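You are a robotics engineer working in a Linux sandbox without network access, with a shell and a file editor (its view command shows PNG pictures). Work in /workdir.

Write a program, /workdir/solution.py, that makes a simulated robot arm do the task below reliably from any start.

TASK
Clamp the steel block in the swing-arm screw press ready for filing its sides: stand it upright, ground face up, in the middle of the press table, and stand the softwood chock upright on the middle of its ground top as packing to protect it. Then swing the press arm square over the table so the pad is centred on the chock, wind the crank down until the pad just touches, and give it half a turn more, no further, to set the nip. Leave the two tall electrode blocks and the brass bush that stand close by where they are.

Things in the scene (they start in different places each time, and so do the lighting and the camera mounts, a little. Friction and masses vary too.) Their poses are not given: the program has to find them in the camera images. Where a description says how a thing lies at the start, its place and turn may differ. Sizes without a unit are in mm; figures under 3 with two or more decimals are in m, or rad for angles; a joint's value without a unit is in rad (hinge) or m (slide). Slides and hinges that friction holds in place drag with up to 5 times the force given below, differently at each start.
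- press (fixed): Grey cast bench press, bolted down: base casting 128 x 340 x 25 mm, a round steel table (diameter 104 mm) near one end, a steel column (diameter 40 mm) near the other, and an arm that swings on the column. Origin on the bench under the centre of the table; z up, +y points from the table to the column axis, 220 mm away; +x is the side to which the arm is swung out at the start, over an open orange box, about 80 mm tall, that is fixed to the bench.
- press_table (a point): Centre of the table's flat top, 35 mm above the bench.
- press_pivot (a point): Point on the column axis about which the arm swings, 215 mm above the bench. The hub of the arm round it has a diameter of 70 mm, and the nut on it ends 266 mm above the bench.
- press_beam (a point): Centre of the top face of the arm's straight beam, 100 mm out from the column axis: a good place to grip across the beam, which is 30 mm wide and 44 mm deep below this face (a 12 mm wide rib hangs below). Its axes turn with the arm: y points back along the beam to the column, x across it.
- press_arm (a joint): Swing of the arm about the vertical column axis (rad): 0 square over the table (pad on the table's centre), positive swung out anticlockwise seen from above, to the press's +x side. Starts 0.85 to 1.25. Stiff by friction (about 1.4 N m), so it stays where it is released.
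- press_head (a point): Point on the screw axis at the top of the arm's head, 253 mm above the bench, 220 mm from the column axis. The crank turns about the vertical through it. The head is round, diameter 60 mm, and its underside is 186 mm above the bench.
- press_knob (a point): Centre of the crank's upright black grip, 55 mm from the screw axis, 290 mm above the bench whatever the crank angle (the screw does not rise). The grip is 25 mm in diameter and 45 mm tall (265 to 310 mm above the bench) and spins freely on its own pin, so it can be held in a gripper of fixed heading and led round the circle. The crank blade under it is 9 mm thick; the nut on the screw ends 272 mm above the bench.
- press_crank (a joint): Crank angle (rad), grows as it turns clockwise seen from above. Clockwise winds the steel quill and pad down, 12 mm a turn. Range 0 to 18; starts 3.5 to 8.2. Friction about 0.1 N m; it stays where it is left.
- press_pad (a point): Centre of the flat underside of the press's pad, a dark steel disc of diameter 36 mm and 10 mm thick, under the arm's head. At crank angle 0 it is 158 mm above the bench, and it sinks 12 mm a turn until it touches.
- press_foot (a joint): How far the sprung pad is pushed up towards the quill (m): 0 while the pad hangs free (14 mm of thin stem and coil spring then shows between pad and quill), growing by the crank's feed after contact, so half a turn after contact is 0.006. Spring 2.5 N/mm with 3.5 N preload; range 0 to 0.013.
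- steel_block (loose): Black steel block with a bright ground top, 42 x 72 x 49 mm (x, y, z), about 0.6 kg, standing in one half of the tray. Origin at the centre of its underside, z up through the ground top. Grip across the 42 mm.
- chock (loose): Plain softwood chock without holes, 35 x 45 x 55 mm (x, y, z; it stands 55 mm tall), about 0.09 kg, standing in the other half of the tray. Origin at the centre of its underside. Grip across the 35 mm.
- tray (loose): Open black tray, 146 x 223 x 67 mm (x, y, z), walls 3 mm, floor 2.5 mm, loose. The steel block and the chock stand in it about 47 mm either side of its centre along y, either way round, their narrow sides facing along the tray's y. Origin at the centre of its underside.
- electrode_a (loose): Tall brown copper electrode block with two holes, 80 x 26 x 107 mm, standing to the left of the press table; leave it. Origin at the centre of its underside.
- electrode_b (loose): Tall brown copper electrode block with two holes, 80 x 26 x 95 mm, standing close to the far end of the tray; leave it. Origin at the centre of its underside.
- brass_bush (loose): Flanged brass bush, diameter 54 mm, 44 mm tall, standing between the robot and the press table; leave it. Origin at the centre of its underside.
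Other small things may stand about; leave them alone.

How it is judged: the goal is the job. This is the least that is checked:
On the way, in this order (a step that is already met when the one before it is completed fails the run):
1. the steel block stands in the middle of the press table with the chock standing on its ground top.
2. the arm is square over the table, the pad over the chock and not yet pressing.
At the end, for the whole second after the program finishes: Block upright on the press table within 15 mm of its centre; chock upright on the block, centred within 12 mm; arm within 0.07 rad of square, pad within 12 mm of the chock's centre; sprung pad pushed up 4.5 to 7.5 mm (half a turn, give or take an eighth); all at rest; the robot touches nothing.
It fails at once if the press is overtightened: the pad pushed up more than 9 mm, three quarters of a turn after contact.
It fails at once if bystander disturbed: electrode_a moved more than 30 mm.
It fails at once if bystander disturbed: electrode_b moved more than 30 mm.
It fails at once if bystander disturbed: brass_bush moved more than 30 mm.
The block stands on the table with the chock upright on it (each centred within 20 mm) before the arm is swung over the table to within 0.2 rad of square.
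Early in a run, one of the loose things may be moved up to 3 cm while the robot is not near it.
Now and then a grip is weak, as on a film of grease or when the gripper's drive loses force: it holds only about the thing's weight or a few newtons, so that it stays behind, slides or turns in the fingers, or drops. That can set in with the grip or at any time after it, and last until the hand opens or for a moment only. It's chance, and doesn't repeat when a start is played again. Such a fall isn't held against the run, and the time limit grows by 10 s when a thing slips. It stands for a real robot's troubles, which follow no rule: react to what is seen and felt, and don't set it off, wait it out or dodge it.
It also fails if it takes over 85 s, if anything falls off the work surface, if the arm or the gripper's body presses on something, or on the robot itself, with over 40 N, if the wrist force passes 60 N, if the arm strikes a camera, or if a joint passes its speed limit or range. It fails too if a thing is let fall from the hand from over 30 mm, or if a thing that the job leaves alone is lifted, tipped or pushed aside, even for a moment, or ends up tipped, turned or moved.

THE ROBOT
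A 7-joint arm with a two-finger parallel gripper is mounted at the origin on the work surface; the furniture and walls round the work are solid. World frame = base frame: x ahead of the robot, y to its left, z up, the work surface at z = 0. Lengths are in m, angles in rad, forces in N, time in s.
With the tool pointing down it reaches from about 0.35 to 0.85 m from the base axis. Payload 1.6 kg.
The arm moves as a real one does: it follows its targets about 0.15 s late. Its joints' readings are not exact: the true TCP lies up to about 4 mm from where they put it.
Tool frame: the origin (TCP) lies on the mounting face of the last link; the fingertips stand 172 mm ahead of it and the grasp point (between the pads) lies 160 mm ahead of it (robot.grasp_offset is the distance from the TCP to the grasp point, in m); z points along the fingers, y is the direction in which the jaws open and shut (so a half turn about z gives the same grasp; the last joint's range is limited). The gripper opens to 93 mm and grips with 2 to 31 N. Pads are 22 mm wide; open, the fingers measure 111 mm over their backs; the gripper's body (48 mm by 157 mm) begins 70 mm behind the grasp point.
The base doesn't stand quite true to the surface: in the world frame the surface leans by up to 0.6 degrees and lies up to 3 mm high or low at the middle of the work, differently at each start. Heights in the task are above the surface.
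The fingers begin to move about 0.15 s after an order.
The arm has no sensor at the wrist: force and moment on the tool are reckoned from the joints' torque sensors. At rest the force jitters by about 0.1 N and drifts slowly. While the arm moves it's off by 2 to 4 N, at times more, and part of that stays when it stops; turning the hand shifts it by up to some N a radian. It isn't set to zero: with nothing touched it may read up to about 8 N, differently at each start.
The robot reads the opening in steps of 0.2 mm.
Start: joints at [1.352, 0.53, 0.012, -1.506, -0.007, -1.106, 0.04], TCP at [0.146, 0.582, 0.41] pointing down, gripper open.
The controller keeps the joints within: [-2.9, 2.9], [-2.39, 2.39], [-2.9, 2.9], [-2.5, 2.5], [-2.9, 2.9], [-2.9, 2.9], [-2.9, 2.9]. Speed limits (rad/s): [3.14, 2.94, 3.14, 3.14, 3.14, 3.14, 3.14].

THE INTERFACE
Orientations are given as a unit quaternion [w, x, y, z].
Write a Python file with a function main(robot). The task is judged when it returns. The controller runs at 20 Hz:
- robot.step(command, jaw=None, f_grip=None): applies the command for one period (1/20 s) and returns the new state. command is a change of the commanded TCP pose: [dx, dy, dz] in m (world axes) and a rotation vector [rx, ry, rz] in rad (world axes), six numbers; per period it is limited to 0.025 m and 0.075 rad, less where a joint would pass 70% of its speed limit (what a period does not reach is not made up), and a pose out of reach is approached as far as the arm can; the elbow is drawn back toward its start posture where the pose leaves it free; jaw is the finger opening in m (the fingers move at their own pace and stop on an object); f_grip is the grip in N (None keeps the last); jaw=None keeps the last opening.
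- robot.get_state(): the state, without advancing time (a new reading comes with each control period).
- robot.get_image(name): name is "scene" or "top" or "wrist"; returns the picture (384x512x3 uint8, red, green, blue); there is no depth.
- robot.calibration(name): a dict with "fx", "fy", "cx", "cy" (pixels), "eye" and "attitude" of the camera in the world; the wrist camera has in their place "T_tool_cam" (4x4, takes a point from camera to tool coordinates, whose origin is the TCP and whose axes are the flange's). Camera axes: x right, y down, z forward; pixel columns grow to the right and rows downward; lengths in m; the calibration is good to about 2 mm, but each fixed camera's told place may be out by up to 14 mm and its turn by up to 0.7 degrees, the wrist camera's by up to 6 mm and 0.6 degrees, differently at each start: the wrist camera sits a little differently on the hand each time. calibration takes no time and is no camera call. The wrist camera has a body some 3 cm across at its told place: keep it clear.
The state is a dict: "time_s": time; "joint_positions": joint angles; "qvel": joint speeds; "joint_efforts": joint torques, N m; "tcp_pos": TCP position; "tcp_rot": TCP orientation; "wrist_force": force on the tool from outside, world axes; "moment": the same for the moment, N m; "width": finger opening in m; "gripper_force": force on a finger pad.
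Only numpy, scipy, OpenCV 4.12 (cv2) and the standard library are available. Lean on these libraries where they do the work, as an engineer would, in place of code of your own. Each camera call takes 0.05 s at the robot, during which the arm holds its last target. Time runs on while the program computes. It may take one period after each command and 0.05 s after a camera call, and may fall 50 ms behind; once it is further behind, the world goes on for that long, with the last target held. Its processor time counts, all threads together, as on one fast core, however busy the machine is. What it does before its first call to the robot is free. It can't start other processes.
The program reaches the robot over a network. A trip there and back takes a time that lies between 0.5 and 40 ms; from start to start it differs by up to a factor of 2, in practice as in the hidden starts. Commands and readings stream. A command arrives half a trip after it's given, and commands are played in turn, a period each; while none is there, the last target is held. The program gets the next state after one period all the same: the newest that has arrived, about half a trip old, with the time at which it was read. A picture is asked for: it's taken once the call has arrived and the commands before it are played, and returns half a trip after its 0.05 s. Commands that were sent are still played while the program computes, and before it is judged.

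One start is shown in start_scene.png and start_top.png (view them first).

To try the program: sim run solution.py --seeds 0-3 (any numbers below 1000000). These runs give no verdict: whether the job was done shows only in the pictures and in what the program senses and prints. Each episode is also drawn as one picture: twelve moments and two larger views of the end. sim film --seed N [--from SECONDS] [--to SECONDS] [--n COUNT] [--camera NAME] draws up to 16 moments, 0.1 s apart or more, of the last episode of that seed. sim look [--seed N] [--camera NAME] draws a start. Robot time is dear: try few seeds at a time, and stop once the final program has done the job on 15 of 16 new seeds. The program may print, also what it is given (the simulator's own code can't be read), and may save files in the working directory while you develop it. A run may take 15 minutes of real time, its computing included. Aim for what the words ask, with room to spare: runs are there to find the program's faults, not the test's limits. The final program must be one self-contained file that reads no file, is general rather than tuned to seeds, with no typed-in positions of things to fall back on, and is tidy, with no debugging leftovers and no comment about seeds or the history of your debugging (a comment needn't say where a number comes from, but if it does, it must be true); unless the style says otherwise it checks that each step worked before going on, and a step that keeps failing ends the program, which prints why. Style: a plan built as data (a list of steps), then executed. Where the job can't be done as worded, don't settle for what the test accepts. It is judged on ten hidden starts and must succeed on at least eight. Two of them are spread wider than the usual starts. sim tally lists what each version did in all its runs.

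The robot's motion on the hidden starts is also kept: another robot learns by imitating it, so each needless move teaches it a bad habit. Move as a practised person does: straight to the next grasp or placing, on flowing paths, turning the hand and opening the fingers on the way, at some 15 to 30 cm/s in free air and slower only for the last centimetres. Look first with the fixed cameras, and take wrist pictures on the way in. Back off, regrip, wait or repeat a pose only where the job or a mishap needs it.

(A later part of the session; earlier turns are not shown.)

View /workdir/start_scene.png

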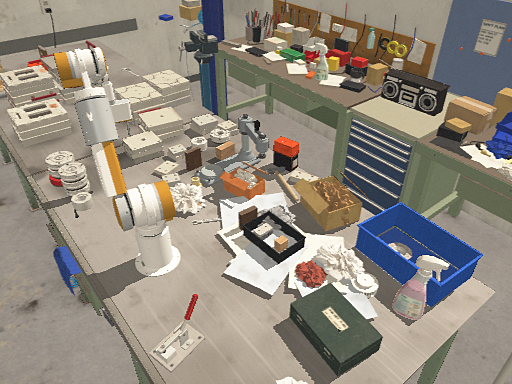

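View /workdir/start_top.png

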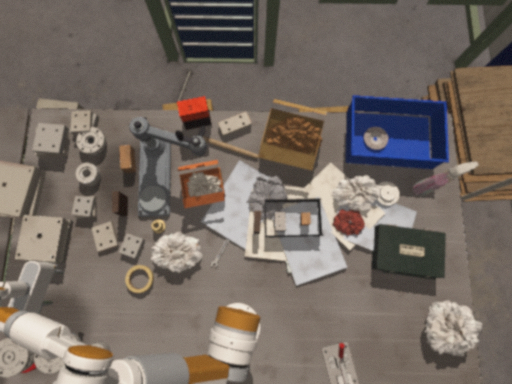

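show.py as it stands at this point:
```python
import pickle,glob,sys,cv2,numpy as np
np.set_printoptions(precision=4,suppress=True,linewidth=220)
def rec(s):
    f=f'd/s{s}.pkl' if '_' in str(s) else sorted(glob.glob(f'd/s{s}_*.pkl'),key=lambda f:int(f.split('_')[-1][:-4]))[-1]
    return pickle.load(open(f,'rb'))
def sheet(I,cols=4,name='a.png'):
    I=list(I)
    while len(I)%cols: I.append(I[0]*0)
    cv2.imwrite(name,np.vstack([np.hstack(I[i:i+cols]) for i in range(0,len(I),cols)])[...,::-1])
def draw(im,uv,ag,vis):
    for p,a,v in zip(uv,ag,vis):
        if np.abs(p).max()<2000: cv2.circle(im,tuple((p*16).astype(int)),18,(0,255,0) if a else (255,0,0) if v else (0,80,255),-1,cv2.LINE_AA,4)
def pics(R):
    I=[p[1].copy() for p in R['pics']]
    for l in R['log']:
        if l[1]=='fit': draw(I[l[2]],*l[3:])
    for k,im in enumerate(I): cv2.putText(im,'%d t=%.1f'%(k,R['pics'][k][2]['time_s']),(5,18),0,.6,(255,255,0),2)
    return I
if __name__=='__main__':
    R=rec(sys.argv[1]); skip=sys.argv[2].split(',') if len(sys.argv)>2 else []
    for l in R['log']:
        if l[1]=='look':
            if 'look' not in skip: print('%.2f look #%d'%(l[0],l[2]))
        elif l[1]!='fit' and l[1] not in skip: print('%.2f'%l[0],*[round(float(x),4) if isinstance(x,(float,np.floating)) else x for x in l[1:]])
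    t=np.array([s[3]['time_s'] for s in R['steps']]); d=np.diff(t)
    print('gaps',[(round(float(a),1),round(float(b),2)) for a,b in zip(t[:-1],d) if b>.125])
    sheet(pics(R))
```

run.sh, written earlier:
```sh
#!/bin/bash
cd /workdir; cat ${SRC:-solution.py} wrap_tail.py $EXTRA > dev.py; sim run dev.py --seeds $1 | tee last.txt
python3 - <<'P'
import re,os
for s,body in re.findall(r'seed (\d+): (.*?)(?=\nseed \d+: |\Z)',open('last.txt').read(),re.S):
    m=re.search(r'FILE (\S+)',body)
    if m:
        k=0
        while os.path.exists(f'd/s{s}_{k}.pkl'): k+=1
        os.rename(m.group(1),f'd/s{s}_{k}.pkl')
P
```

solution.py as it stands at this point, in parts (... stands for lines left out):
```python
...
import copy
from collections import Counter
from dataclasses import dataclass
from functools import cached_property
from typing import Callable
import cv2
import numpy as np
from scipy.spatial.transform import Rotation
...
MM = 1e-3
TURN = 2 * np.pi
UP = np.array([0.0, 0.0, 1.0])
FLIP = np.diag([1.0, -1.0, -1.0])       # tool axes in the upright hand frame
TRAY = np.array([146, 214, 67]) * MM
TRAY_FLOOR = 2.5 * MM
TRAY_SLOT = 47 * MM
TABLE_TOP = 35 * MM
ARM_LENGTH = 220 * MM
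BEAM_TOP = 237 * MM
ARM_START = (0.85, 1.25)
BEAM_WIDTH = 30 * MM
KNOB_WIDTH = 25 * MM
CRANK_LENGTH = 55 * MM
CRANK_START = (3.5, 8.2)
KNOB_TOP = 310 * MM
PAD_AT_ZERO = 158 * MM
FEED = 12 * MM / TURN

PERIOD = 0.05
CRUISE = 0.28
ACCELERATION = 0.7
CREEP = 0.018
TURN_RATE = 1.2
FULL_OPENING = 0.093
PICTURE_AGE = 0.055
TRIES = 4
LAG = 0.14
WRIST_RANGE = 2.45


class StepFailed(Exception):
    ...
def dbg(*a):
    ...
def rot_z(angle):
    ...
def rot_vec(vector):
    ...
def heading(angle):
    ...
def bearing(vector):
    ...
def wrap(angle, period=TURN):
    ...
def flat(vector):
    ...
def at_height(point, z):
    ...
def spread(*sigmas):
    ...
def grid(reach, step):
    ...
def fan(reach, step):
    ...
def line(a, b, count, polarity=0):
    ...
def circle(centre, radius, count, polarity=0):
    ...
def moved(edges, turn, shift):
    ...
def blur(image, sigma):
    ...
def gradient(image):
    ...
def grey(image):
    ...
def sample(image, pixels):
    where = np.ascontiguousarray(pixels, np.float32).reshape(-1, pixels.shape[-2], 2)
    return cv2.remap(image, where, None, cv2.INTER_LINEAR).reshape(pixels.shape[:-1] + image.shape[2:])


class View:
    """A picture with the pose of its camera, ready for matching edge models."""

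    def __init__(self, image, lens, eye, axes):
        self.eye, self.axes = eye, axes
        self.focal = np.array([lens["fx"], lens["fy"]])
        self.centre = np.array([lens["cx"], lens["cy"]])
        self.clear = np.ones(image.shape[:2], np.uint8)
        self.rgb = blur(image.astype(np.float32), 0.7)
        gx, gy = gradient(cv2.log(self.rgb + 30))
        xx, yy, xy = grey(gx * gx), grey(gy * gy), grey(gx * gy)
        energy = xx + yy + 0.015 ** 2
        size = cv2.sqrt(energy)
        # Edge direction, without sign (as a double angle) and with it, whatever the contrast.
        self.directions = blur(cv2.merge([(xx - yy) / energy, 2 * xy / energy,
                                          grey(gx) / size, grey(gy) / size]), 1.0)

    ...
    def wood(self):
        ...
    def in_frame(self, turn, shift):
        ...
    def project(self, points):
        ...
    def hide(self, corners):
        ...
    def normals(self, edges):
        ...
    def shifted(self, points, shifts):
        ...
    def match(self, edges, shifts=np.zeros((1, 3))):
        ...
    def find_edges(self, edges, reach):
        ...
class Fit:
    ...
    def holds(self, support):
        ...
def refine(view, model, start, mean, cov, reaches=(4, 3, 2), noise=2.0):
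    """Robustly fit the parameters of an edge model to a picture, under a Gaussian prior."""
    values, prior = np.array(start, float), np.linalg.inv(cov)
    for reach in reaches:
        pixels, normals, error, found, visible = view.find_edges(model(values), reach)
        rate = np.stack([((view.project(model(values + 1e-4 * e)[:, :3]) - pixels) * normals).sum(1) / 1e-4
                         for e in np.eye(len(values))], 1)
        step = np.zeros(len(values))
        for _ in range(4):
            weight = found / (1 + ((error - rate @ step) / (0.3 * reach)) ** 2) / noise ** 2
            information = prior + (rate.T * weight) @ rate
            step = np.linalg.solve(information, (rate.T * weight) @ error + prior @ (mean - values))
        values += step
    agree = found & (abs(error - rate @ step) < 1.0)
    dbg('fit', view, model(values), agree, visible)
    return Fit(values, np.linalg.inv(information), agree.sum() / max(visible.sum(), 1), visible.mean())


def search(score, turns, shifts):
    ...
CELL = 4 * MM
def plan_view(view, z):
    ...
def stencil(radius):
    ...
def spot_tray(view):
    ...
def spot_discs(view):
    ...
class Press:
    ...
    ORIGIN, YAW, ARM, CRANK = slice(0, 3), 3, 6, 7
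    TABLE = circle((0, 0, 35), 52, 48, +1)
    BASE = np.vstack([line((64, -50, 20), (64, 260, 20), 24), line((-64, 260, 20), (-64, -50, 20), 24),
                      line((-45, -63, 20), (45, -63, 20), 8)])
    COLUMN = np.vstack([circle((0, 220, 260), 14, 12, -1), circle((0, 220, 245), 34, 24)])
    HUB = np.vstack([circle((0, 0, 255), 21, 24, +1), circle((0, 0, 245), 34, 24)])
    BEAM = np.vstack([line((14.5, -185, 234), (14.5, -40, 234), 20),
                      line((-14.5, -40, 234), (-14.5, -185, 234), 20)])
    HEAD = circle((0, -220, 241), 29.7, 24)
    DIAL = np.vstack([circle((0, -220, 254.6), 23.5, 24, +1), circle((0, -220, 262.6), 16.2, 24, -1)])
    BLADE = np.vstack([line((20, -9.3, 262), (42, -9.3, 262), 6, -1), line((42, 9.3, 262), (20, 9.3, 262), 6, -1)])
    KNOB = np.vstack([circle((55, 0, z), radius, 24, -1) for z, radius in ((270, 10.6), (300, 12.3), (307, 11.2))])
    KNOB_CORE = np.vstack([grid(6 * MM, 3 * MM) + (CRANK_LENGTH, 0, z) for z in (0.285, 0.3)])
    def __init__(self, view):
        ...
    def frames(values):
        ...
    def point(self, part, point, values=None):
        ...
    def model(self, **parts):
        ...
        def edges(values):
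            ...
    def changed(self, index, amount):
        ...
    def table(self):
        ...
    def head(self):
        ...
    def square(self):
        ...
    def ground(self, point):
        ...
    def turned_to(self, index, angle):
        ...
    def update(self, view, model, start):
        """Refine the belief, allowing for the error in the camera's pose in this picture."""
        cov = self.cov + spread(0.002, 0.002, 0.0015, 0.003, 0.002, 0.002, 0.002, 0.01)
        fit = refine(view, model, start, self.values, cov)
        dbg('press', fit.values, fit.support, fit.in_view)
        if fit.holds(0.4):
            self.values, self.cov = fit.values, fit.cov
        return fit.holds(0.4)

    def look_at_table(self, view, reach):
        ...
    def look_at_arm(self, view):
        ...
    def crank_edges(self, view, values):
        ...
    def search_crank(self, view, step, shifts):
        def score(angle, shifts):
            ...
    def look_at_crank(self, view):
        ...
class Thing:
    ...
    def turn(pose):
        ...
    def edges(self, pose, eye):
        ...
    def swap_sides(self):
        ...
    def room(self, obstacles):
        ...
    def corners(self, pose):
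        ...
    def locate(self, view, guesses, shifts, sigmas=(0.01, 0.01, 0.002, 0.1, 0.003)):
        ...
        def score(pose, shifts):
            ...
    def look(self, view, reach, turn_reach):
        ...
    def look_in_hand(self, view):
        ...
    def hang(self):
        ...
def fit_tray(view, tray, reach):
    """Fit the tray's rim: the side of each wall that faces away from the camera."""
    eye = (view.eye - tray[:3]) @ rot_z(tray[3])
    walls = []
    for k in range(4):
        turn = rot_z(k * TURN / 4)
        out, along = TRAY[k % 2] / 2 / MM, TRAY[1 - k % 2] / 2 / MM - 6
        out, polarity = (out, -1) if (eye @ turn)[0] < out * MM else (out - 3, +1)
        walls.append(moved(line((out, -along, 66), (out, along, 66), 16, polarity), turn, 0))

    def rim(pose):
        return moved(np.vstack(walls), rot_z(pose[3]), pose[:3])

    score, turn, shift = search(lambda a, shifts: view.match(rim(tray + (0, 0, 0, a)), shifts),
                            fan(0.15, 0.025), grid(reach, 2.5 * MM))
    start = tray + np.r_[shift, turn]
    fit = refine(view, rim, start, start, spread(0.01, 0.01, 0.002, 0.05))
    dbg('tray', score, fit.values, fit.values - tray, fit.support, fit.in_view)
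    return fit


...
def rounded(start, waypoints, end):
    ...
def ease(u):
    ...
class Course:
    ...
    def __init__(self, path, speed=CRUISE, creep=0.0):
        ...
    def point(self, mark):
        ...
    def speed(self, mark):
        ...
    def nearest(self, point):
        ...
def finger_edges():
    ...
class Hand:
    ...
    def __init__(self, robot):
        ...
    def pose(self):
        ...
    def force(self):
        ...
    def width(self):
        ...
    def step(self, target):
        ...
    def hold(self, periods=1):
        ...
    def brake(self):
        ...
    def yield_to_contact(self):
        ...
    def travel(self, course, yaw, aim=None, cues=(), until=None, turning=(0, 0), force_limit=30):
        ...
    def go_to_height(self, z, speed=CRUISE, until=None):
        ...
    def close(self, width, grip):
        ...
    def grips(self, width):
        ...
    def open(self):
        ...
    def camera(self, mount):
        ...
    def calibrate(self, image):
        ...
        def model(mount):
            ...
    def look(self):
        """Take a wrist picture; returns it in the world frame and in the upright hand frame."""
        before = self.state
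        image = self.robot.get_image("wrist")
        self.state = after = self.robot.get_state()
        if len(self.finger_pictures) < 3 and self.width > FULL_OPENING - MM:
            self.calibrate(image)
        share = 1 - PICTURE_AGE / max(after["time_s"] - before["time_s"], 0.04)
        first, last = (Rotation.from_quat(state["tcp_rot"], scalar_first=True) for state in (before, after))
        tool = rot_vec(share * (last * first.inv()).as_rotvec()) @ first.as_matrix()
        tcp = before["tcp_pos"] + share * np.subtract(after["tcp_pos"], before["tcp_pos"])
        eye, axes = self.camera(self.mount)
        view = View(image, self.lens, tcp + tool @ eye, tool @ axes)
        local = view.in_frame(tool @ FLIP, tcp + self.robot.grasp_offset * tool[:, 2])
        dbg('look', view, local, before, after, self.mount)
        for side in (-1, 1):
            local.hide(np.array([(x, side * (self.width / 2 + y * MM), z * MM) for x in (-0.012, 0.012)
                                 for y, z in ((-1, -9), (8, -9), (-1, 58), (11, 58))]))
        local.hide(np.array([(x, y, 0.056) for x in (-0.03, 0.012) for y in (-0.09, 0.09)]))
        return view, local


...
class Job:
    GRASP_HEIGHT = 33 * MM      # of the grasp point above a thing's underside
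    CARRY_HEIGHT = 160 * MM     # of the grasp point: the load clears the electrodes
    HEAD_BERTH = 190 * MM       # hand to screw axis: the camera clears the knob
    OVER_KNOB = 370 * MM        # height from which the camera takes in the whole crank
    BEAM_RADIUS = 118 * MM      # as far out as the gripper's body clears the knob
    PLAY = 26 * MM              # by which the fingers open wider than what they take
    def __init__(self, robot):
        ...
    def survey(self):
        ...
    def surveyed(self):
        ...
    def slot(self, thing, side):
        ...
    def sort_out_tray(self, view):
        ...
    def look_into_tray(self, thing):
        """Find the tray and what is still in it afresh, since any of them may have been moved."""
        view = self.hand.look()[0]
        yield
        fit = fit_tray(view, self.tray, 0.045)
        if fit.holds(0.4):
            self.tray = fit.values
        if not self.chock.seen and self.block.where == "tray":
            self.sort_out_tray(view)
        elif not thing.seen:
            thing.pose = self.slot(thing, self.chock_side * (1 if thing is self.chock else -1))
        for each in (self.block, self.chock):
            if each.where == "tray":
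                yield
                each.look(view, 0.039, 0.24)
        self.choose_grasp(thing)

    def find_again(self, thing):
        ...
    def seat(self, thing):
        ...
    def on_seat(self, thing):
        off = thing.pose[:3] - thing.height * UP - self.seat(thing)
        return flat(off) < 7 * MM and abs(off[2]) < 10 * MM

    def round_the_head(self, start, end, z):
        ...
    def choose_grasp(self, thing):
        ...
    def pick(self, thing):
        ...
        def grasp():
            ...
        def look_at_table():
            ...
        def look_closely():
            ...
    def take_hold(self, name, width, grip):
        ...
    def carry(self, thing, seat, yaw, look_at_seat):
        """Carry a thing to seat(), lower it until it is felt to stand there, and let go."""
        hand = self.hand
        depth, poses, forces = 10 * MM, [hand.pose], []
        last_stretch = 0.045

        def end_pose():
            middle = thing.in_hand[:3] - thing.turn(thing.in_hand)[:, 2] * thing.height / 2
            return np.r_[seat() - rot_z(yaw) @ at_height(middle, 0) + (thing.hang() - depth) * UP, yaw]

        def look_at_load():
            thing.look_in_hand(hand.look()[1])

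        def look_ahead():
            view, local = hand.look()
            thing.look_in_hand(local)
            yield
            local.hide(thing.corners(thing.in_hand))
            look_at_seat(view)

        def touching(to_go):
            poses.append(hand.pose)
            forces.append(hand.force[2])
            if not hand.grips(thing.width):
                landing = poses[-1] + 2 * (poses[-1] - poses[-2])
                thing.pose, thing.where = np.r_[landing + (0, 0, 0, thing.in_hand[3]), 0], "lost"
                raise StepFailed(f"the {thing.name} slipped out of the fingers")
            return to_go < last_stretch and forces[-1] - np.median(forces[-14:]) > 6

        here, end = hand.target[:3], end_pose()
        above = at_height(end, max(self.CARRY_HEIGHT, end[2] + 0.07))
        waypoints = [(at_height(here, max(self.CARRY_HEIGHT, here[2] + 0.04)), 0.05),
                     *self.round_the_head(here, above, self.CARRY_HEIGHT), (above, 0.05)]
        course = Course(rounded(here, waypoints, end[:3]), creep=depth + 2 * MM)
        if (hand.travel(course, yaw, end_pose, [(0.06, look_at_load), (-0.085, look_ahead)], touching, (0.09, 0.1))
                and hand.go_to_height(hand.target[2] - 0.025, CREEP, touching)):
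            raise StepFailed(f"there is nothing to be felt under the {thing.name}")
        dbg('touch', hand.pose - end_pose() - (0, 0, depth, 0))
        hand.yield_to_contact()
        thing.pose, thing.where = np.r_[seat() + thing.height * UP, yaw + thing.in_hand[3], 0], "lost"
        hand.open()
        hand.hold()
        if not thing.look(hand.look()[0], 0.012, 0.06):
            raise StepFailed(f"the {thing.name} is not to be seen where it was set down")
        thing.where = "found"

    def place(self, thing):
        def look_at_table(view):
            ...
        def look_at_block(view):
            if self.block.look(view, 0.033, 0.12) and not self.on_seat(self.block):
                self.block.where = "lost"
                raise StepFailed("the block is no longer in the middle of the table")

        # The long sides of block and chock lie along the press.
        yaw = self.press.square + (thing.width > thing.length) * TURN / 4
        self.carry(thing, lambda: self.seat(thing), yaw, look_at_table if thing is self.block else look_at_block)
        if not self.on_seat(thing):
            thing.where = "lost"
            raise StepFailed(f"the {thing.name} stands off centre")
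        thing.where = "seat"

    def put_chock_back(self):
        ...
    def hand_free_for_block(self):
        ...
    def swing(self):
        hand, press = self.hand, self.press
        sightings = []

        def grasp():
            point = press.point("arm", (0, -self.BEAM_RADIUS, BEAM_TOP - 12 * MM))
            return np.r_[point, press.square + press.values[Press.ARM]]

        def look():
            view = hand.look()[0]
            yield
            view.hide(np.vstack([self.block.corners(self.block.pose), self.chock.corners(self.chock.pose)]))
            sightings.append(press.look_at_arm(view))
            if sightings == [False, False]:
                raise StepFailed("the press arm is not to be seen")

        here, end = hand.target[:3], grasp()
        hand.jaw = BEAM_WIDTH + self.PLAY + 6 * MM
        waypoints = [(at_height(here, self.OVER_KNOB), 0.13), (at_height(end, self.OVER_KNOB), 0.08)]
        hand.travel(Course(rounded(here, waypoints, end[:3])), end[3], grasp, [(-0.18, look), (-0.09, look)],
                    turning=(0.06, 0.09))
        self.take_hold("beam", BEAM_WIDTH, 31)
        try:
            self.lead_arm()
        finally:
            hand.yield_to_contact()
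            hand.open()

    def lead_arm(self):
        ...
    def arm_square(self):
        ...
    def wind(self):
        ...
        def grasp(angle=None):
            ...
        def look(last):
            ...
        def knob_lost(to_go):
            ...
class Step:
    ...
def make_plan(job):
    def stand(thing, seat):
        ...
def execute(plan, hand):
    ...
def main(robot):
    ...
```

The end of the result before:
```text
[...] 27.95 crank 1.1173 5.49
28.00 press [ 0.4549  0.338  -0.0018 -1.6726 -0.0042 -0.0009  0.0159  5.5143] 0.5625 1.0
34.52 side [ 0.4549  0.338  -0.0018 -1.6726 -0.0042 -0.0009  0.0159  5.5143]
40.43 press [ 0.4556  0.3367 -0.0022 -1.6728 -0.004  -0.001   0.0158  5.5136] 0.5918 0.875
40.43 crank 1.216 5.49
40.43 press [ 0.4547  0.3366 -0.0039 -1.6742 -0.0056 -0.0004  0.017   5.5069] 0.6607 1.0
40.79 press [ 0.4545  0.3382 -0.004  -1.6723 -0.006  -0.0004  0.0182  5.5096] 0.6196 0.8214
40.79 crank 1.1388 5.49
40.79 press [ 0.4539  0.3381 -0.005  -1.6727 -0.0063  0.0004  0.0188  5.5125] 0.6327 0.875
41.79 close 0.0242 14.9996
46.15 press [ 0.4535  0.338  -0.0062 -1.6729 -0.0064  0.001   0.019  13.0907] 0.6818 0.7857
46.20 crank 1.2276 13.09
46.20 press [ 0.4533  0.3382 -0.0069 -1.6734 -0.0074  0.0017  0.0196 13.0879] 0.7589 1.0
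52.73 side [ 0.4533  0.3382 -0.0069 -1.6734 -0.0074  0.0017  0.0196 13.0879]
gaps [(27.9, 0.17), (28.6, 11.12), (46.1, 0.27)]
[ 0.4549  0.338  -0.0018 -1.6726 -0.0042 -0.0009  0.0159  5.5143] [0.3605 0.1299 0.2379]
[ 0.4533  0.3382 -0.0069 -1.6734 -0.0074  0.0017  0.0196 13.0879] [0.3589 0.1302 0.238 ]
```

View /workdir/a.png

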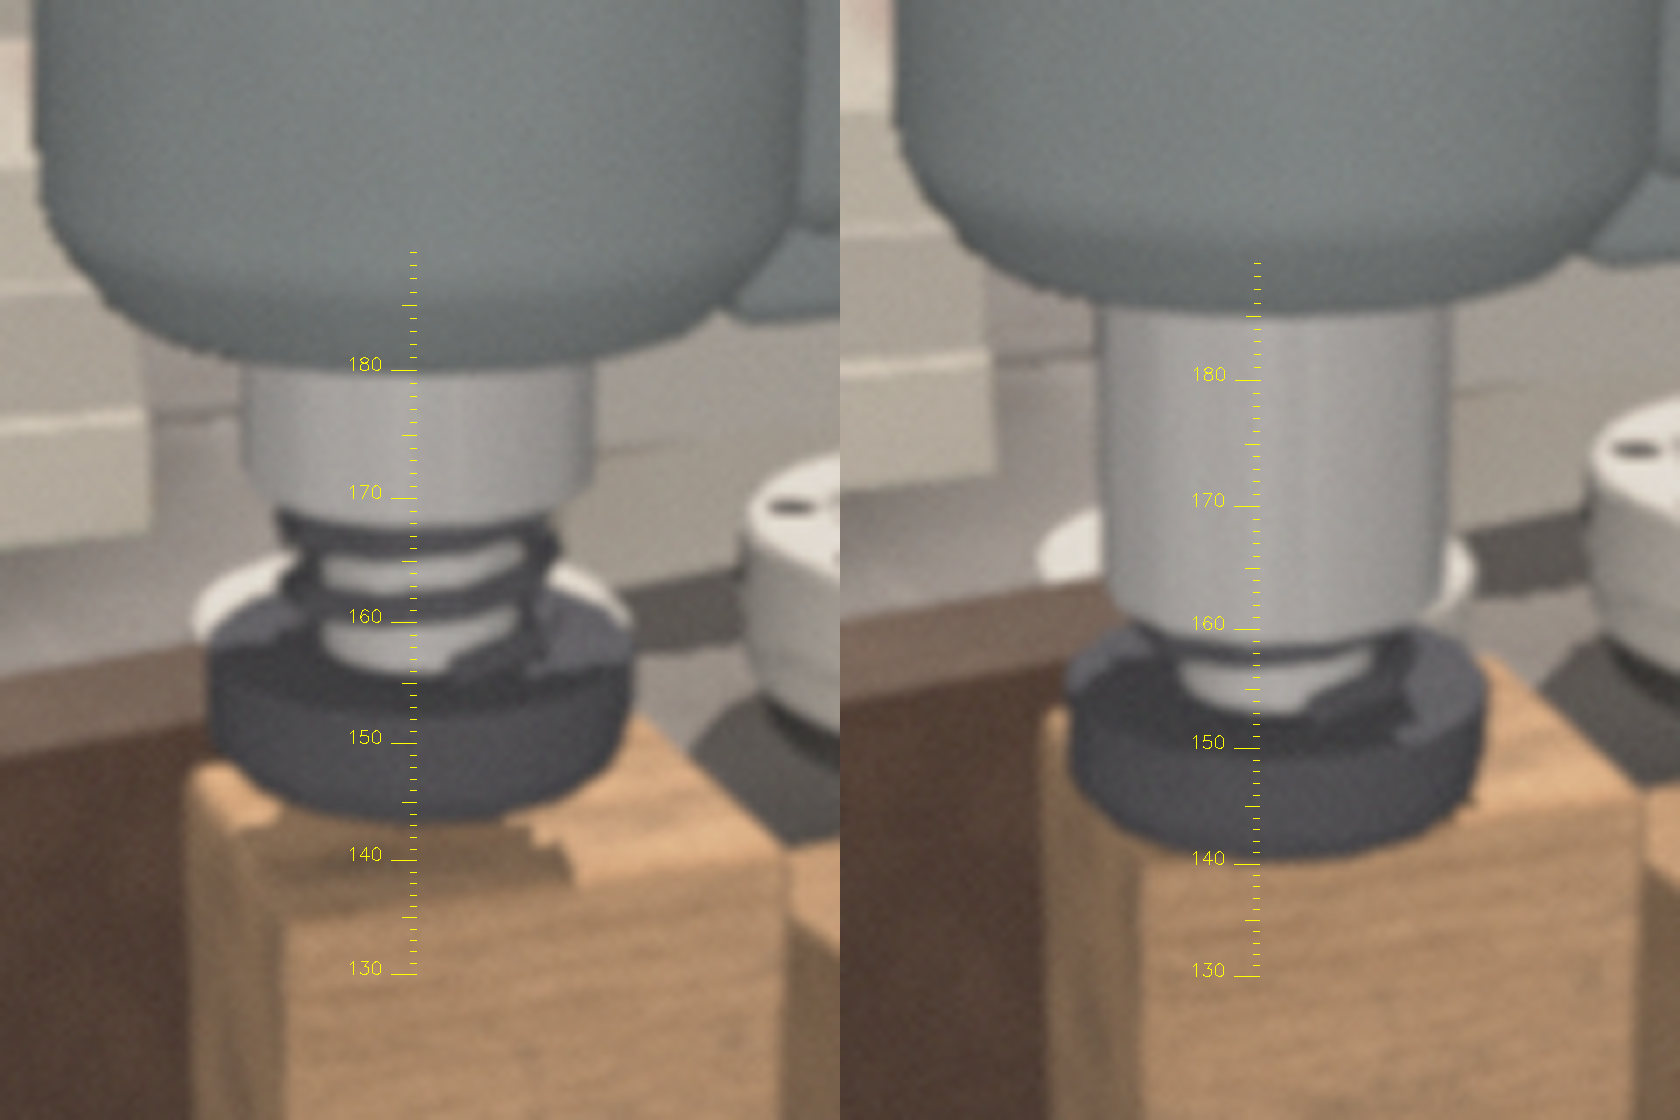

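```bash
cd /workdir; python3 show.py 11 wind,look,swing,press,step,crank,close
```

View /workdir/a.png

```text
0.12 mount [ 3.9882 -1.9025 -3.8702  0.3734 -1.9352 -1.6771] 0.7857
0.32 wood {1: np.float32(0.0), -1: np.float32(0.34354058)}
0.32 survey [ 0.438  0.34   0.    -1.68   0.     0.     1.2    5.45 ] [ 0.346  -0.34    0.      1.0472] -1
1.68 mount [ 3.9026 -1.9549 -4.0507  0.5348 -1.6268 -1.4749] 0.6786
3.93 mount [ 4.1975 -2.0093 -4.069   0.6023 -1.3102 -0.6922] 0.5952
3.98 tray 0.8224 [ 0.3674 -0.3433 -0.0011  1.0987] [ 0.0032  0.0019 -0.0011  0.0515] 0.6897 0.9062
3.98 wood {1: np.float32(0.0), -1: np.float32(0.3724058)}
4.03 thing block 0.7102 [ 0.329  -0.3145  0.0503  1.1056  0.0001] [0.003  0.0075 0.    ] 0.6901 1.0
4.08 thing chock 0.8779 [ 0.4108 -0.3637  0.0564  1.13    0.0001] [0.0015 0.     0.    ] 0.6957 0.697
4.08 room 0.0357 0.0257
4.45 thing block 0.6861 [ 0.3298 -0.3121  0.049   1.0922 -0.    ] [0.     0.0015 0.    ] 0.7183 1.0
6.07 thing block 0.3649 [-0.0016 -0.      0.0153 -0.0002  0.0115] [-0.002  0.    -0.002] 0.871 0.4366
8.83 thing block 0.3653 [-0.0015  0.0001  0.0161 -0.0001  0.0144] [0. 0. 0.] 0.7419 0.4366
10.18 touch [ 0.0002  0.0001 -0.0065 -0.    ]
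10.60 thing block 0.3295 [ 0.4586  0.3395  0.0859 -0.1104 -0.0001] [0.0045 0.0015 0.    ] 0.5319 0.662
13.67 tray 0.4907 [ 0.371  -0.3455 -0.0007  1.0951] [ 0.0036 -0.0022  0.0003 -0.0036] 0.5938 0.5
13.72 thing chock 1.2667 [ 0.411  -0.3675  0.0562  1.1415  0.0001] [ 0.    -0.003  0.   ] 0.7424 1.0
13.72 room 0.0402 0.0457
14.12 thing chock 1.2612 [ 0.4113 -0.3628  0.0555  1.1331 -0.    ] [0.     0.0045 0.    ] 0.7966 1.0
15.73 thing chock 0.7736 [-0.0018 -0.      0.0175  0.      0.0104] [-0.003  0.    -0.006] 0.8947 0.322
18.49 thing chock 0.7922 [-0.002  -0.0001  0.0171  0.      0.0083] [-0.001  0.    -0.002] 0.8947 0.322
18.54 thing block 0.7125 [ 0.4572  0.3352  0.0863 -0.1152  0.0002] [-0.0015 -0.003  -0.    ] 0.4487 1.0
20.14 touch [ 0.0003  0.0001 -0.0104  0.0001]
20.55 thing chock 0.8556 [ 0.4645  0.3414  0.1406 -0.1116  0.    ] [0.006  0.0015 0.    ] 0.5116 0.7288
34.52 side [ 0.4549  0.338  -0.0018 -1.6726 -0.0042 -0.0009  0.0159  5.5143]
52.73 side [ 0.4533  0.3382 -0.0069 -1.6734 -0.0074  0.0017  0.0196 13.0879]
gaps [(27.9, 0.17), (28.6, 11.12), (46.1, 0.27)]
```

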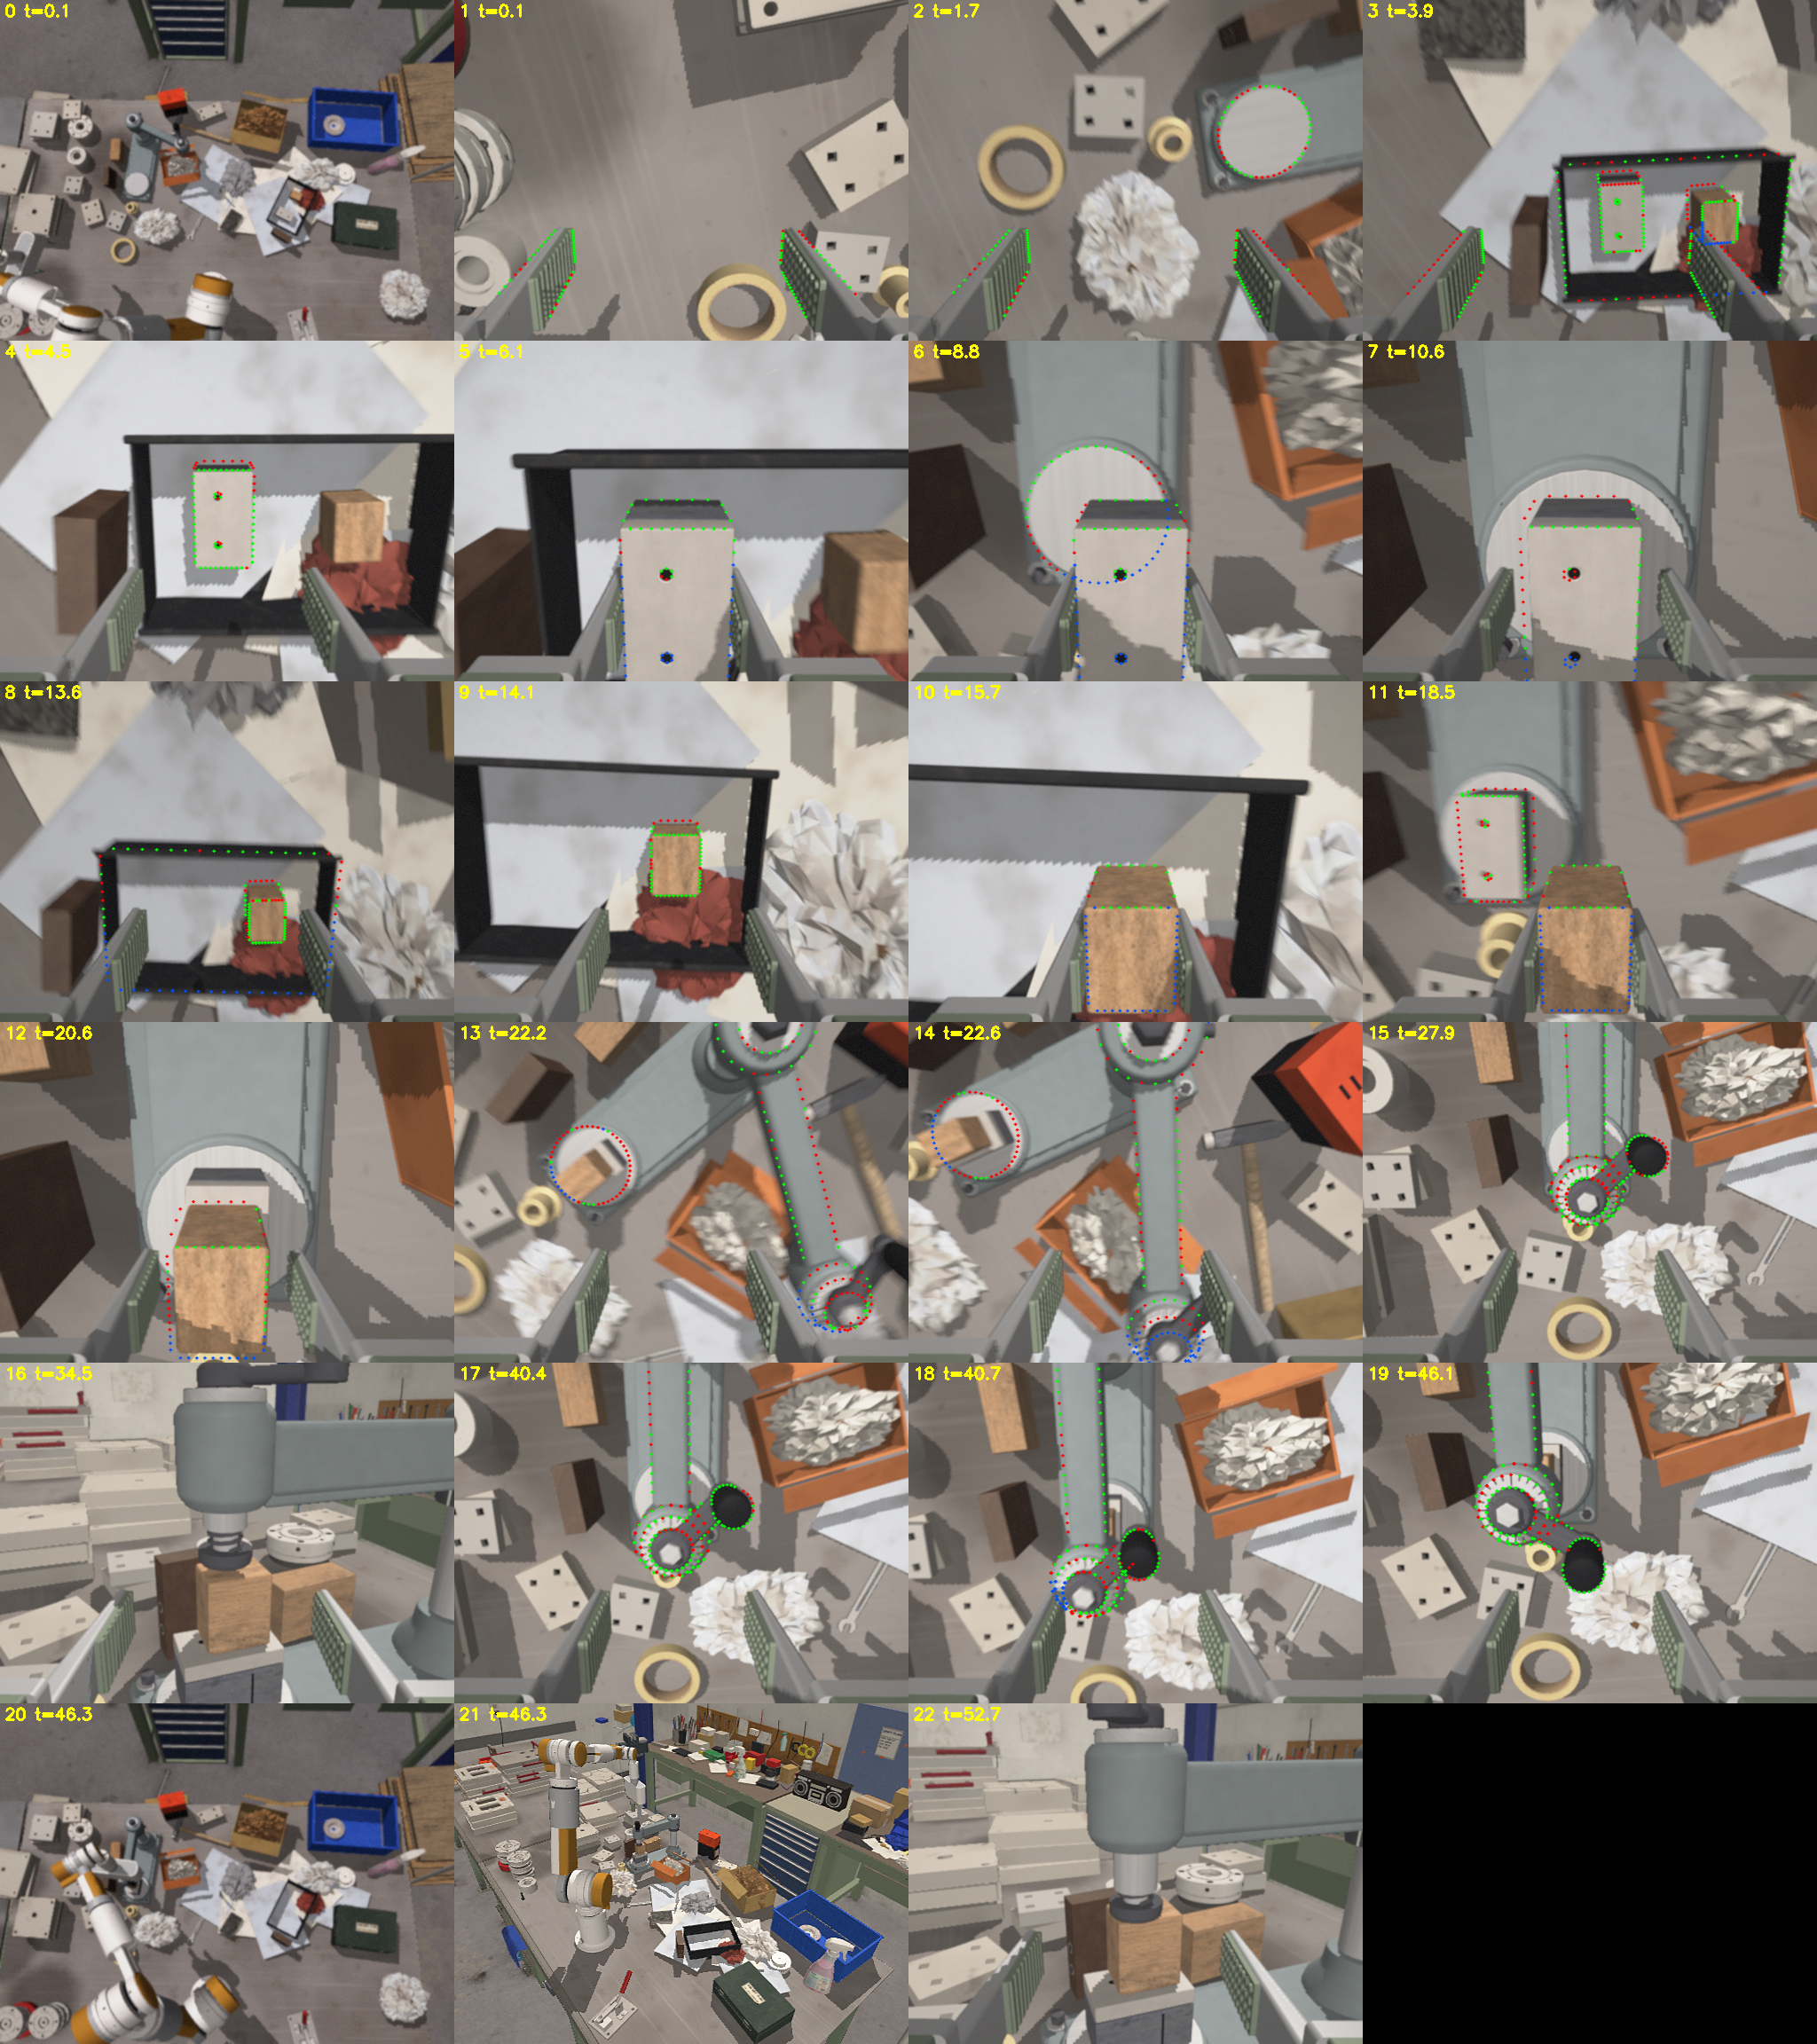

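```bash
cd /workdir; python3 - <<'E'
s=open('solution.py').read()
def rep(a,b,n=1):
    global s
    assert s.count(a)>=1,a
    s=s.replace(a,b)
rep("def __init__(self, image, lens, eye, axes):\n        self.eye, self.axes = eye, axes\n","def __init__(self, image, lens, eye, axes, velocity=np.zeros(3)):\n        self.eye, self.axes, self.velocity = eye, axes, velocity\n")
rep("agree = found & (abs(error - rate @ step) < 1.0)","agree = found & (abs(error - rate @ step) < 1.0 + 2.0 * np.linalg.norm(view.velocity))")
rep("        fit = refine(view, model, start, self.values, cov)\n","        cov[:3, :3] += np.outer(view.velocity, view.velocity) * PICTURE_JITTER ** 2\n        fit = refine(view, model, start, self.values, cov, reaches=(6, 4, 3, 2))\n")
rep("""        if fit.holds(0.4):
            self.values, self.cov = fit.values, fit.cov
        return fit.holds(0.4)""","""        if fit.holds(0.35):
            self.values, self.cov = fit.values, fit.cov
        return fit.holds(0.35)""")
rep("PICTURE_AGE = 0.055","PICTURE_AGE = 0.058\nPICTURE_JITTER = 0.012")
rep("""        share = 1 - PICTURE_AGE / max(after["time_s"] - before["time_s"], 0.04)
""","""        span = max(after["time_s"] - before["time_s"], 0.04)
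        share, velocity = 1 - PICTURE_AGE / span, np.subtract(after["tcp_pos"], before["tcp_pos"]) / span
""")
rep("""share * np.subtract(after["tcp_pos"], before["tcp_pos"])""","share * span * velocity")
rep("tcp + tool @ eye, tool @ axes)","tcp + tool @ eye, tool @ axes, velocity)")
rep("spread(0.01, 0.01, 0.002, 0.05))\n    dbg('tray'","spread(0.01, 0.01, 0.004, 0.05))\n    dbg('tray'")
rep("""        thing.pose, thing.where = np.r_[seat() + thing.height * UP, yaw + thing.in_hand[3], 0], "lost"
""","""        top = hand.pose[2] - thing.hang() + thing.height
        thing.pose, thing.where = np.r_[at_height(seat(), top), yaw + thing.in_hand[3], 0], "lost"
""")
rep("""            raise StepFailed(f"the {thing.name} stands off centre")
""","""            raise StepFailed(f"the {thing.name} stands off centre")
        if thing is self.block:     # touch tells the table's height better than the pictures do
            self.press.values[2] = thing.pose[2] - thing.height - TABLE_TOP
""")
rep("flat(off) < 7 * MM and abs(off[2]) < 10 * MM","flat(off) < 8 * MM and abs(off[2]) < 16 * MM")
rep("[(-0.18, look), (-0.09, look)],\n                    turning=(0.06, 0.09))","[(-0.16, look), (-0.08, look)],\n                    turning=(0.05, 0.17))")
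rep("TURN_RATE = 1.2","TURN_RATE = 1.3")
open('solution.py','w').write(s)
E
cat > inject_t.py <<'E'

_INJ=dict(@@); _ST={'n':None,'t':0,'on':False,'k':0}; _dbg=dbg
def dbg(*a):
    _dbg(*a)
    if a[0]=='step': _ST.update(n=a[1],t=0,on=False,k=0)
_step=_R.step
def _inj(s,c,jaw=None,f_grip=None):
    n=_ST['n'] or ''
    key='block' if n.startswith('stand the block') else 'chock' if n.startswith('stand the chock') else 'beam' if n.startswith('swing') else 'knob' if n.startswith('wind') else None
    if jaw==0: _ST['t']+=.05
    if key in _INJ and _INJ[key] and _ST['t']>_INJ[key][0] and jaw==0 and not _ST['k']:
        _INJ[key]=_INJ[key][1:]; _ST['on']=True; _dbg('INJECT',key,s.r.get_state()['tcp_pos'])
    if _ST['on']:
        _ST['k']+=1
        if jaw!=0: _ST['on']=False
        elif key in('chock','knob') and _ST['k']<=(3 if key=='chock' else 7): jaw=.0365 if key=='chock' else .03
        else: f_grip=2
    return _step(s,c,jaw,f_grip)
_R.step=_inj
E
inj(){ sed "s/@@/$2/" inject_t.py > inject.py; EXTRA=inject.py ./run.sh $1 | grep -v -e drawn -e "run$"; }
inj 12 "block=[0.0,1.3],chock=[1.5],knob=[1.5]"; inj 13 "block=[2.0],chock=[0.5,2.3],beam=[1.0]"
for s in 12 13; do python3 show.py $s wind,look,swing,press,mount,crank,wood,tray; cp a.png a$s.png; done
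```

```text
seed 12: stopped at 29.52 s: the force at the wrist passed 60 N (29.52 s, 0.86 s of it while the program computed)
  peaks (forces smoothed over 0.04 s; joint_speed as a share of its limit): {'wrist_N': 65.95, 'joint_speed': 0.37}
  printed:
    Could not stand the block on the table: the block slipped out of the fingers.
    Could not stand the block on the table: the block slipped out of the fingers.
    Could not stand the chock on the block: the chock slipped out of the fingers.
seed 13: stopped at 22.48 s: the force at the wrist passed 60 N (22.48 s, 1.32 s of it while the program computed)
  peaks (forces smoothed over 0.04 s; joint_speed as a share of its limit): {'wrist_N': 61.85, 'joint_speed': 0.28}
  printed:
    Could not stand the block on the table: the block slipped out of the fingers.
    Could not stand the chock on the block: the chock slipped out of the fingers.
Traceback (most recent call last):
  File "/workdir/show.py", line 20, in <module>
    R=rec(sys.argv[1]); skip=sys.argv[2].split(',') if len(sys.argv)>2 else []
  File "/workdir/show.py", line 4, in rec
    f=f'd/s{s}.pkl' if '_' in str(s) else sorted(glob.glob(f'd/s{s}_*.pkl'),key=lambda f:int(f.split('_')[-1][:-4]))[-1]
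                                          ~~~~~~~~~~~~~~~~~~~~~~~~~~~~~~~~~~~~~~~~~~~~~~~~~~~~~~~~~~~~~~~~~~~~~~~~~~^^^^
IndexError: list index out of range
Traceback (most recent call last):
  File "/workdir/show.py", line 20, in <module>
    R=rec(sys.argv[1]); skip=sys.argv[2].split(',') if len(sys.argv)>2 else []
  File "/workdir/show.py", line 4, in rec
    f=f'd/s{s}.pkl' if '_' in str(s) else sorted(glob.glob(f'd/s{s}_*.pkl'),key=lambda f:int(f.split('_')[-1][:-4]))[-1]
                                          ~~~~~~~~~~~~~~~~~~~~~~~~~~~~~~~~~~~~~~~~~~~~~~~~~~~~~~~~~~~~~~~~~~~~~~~~~~^^^^
IndexError: list index out of range
```

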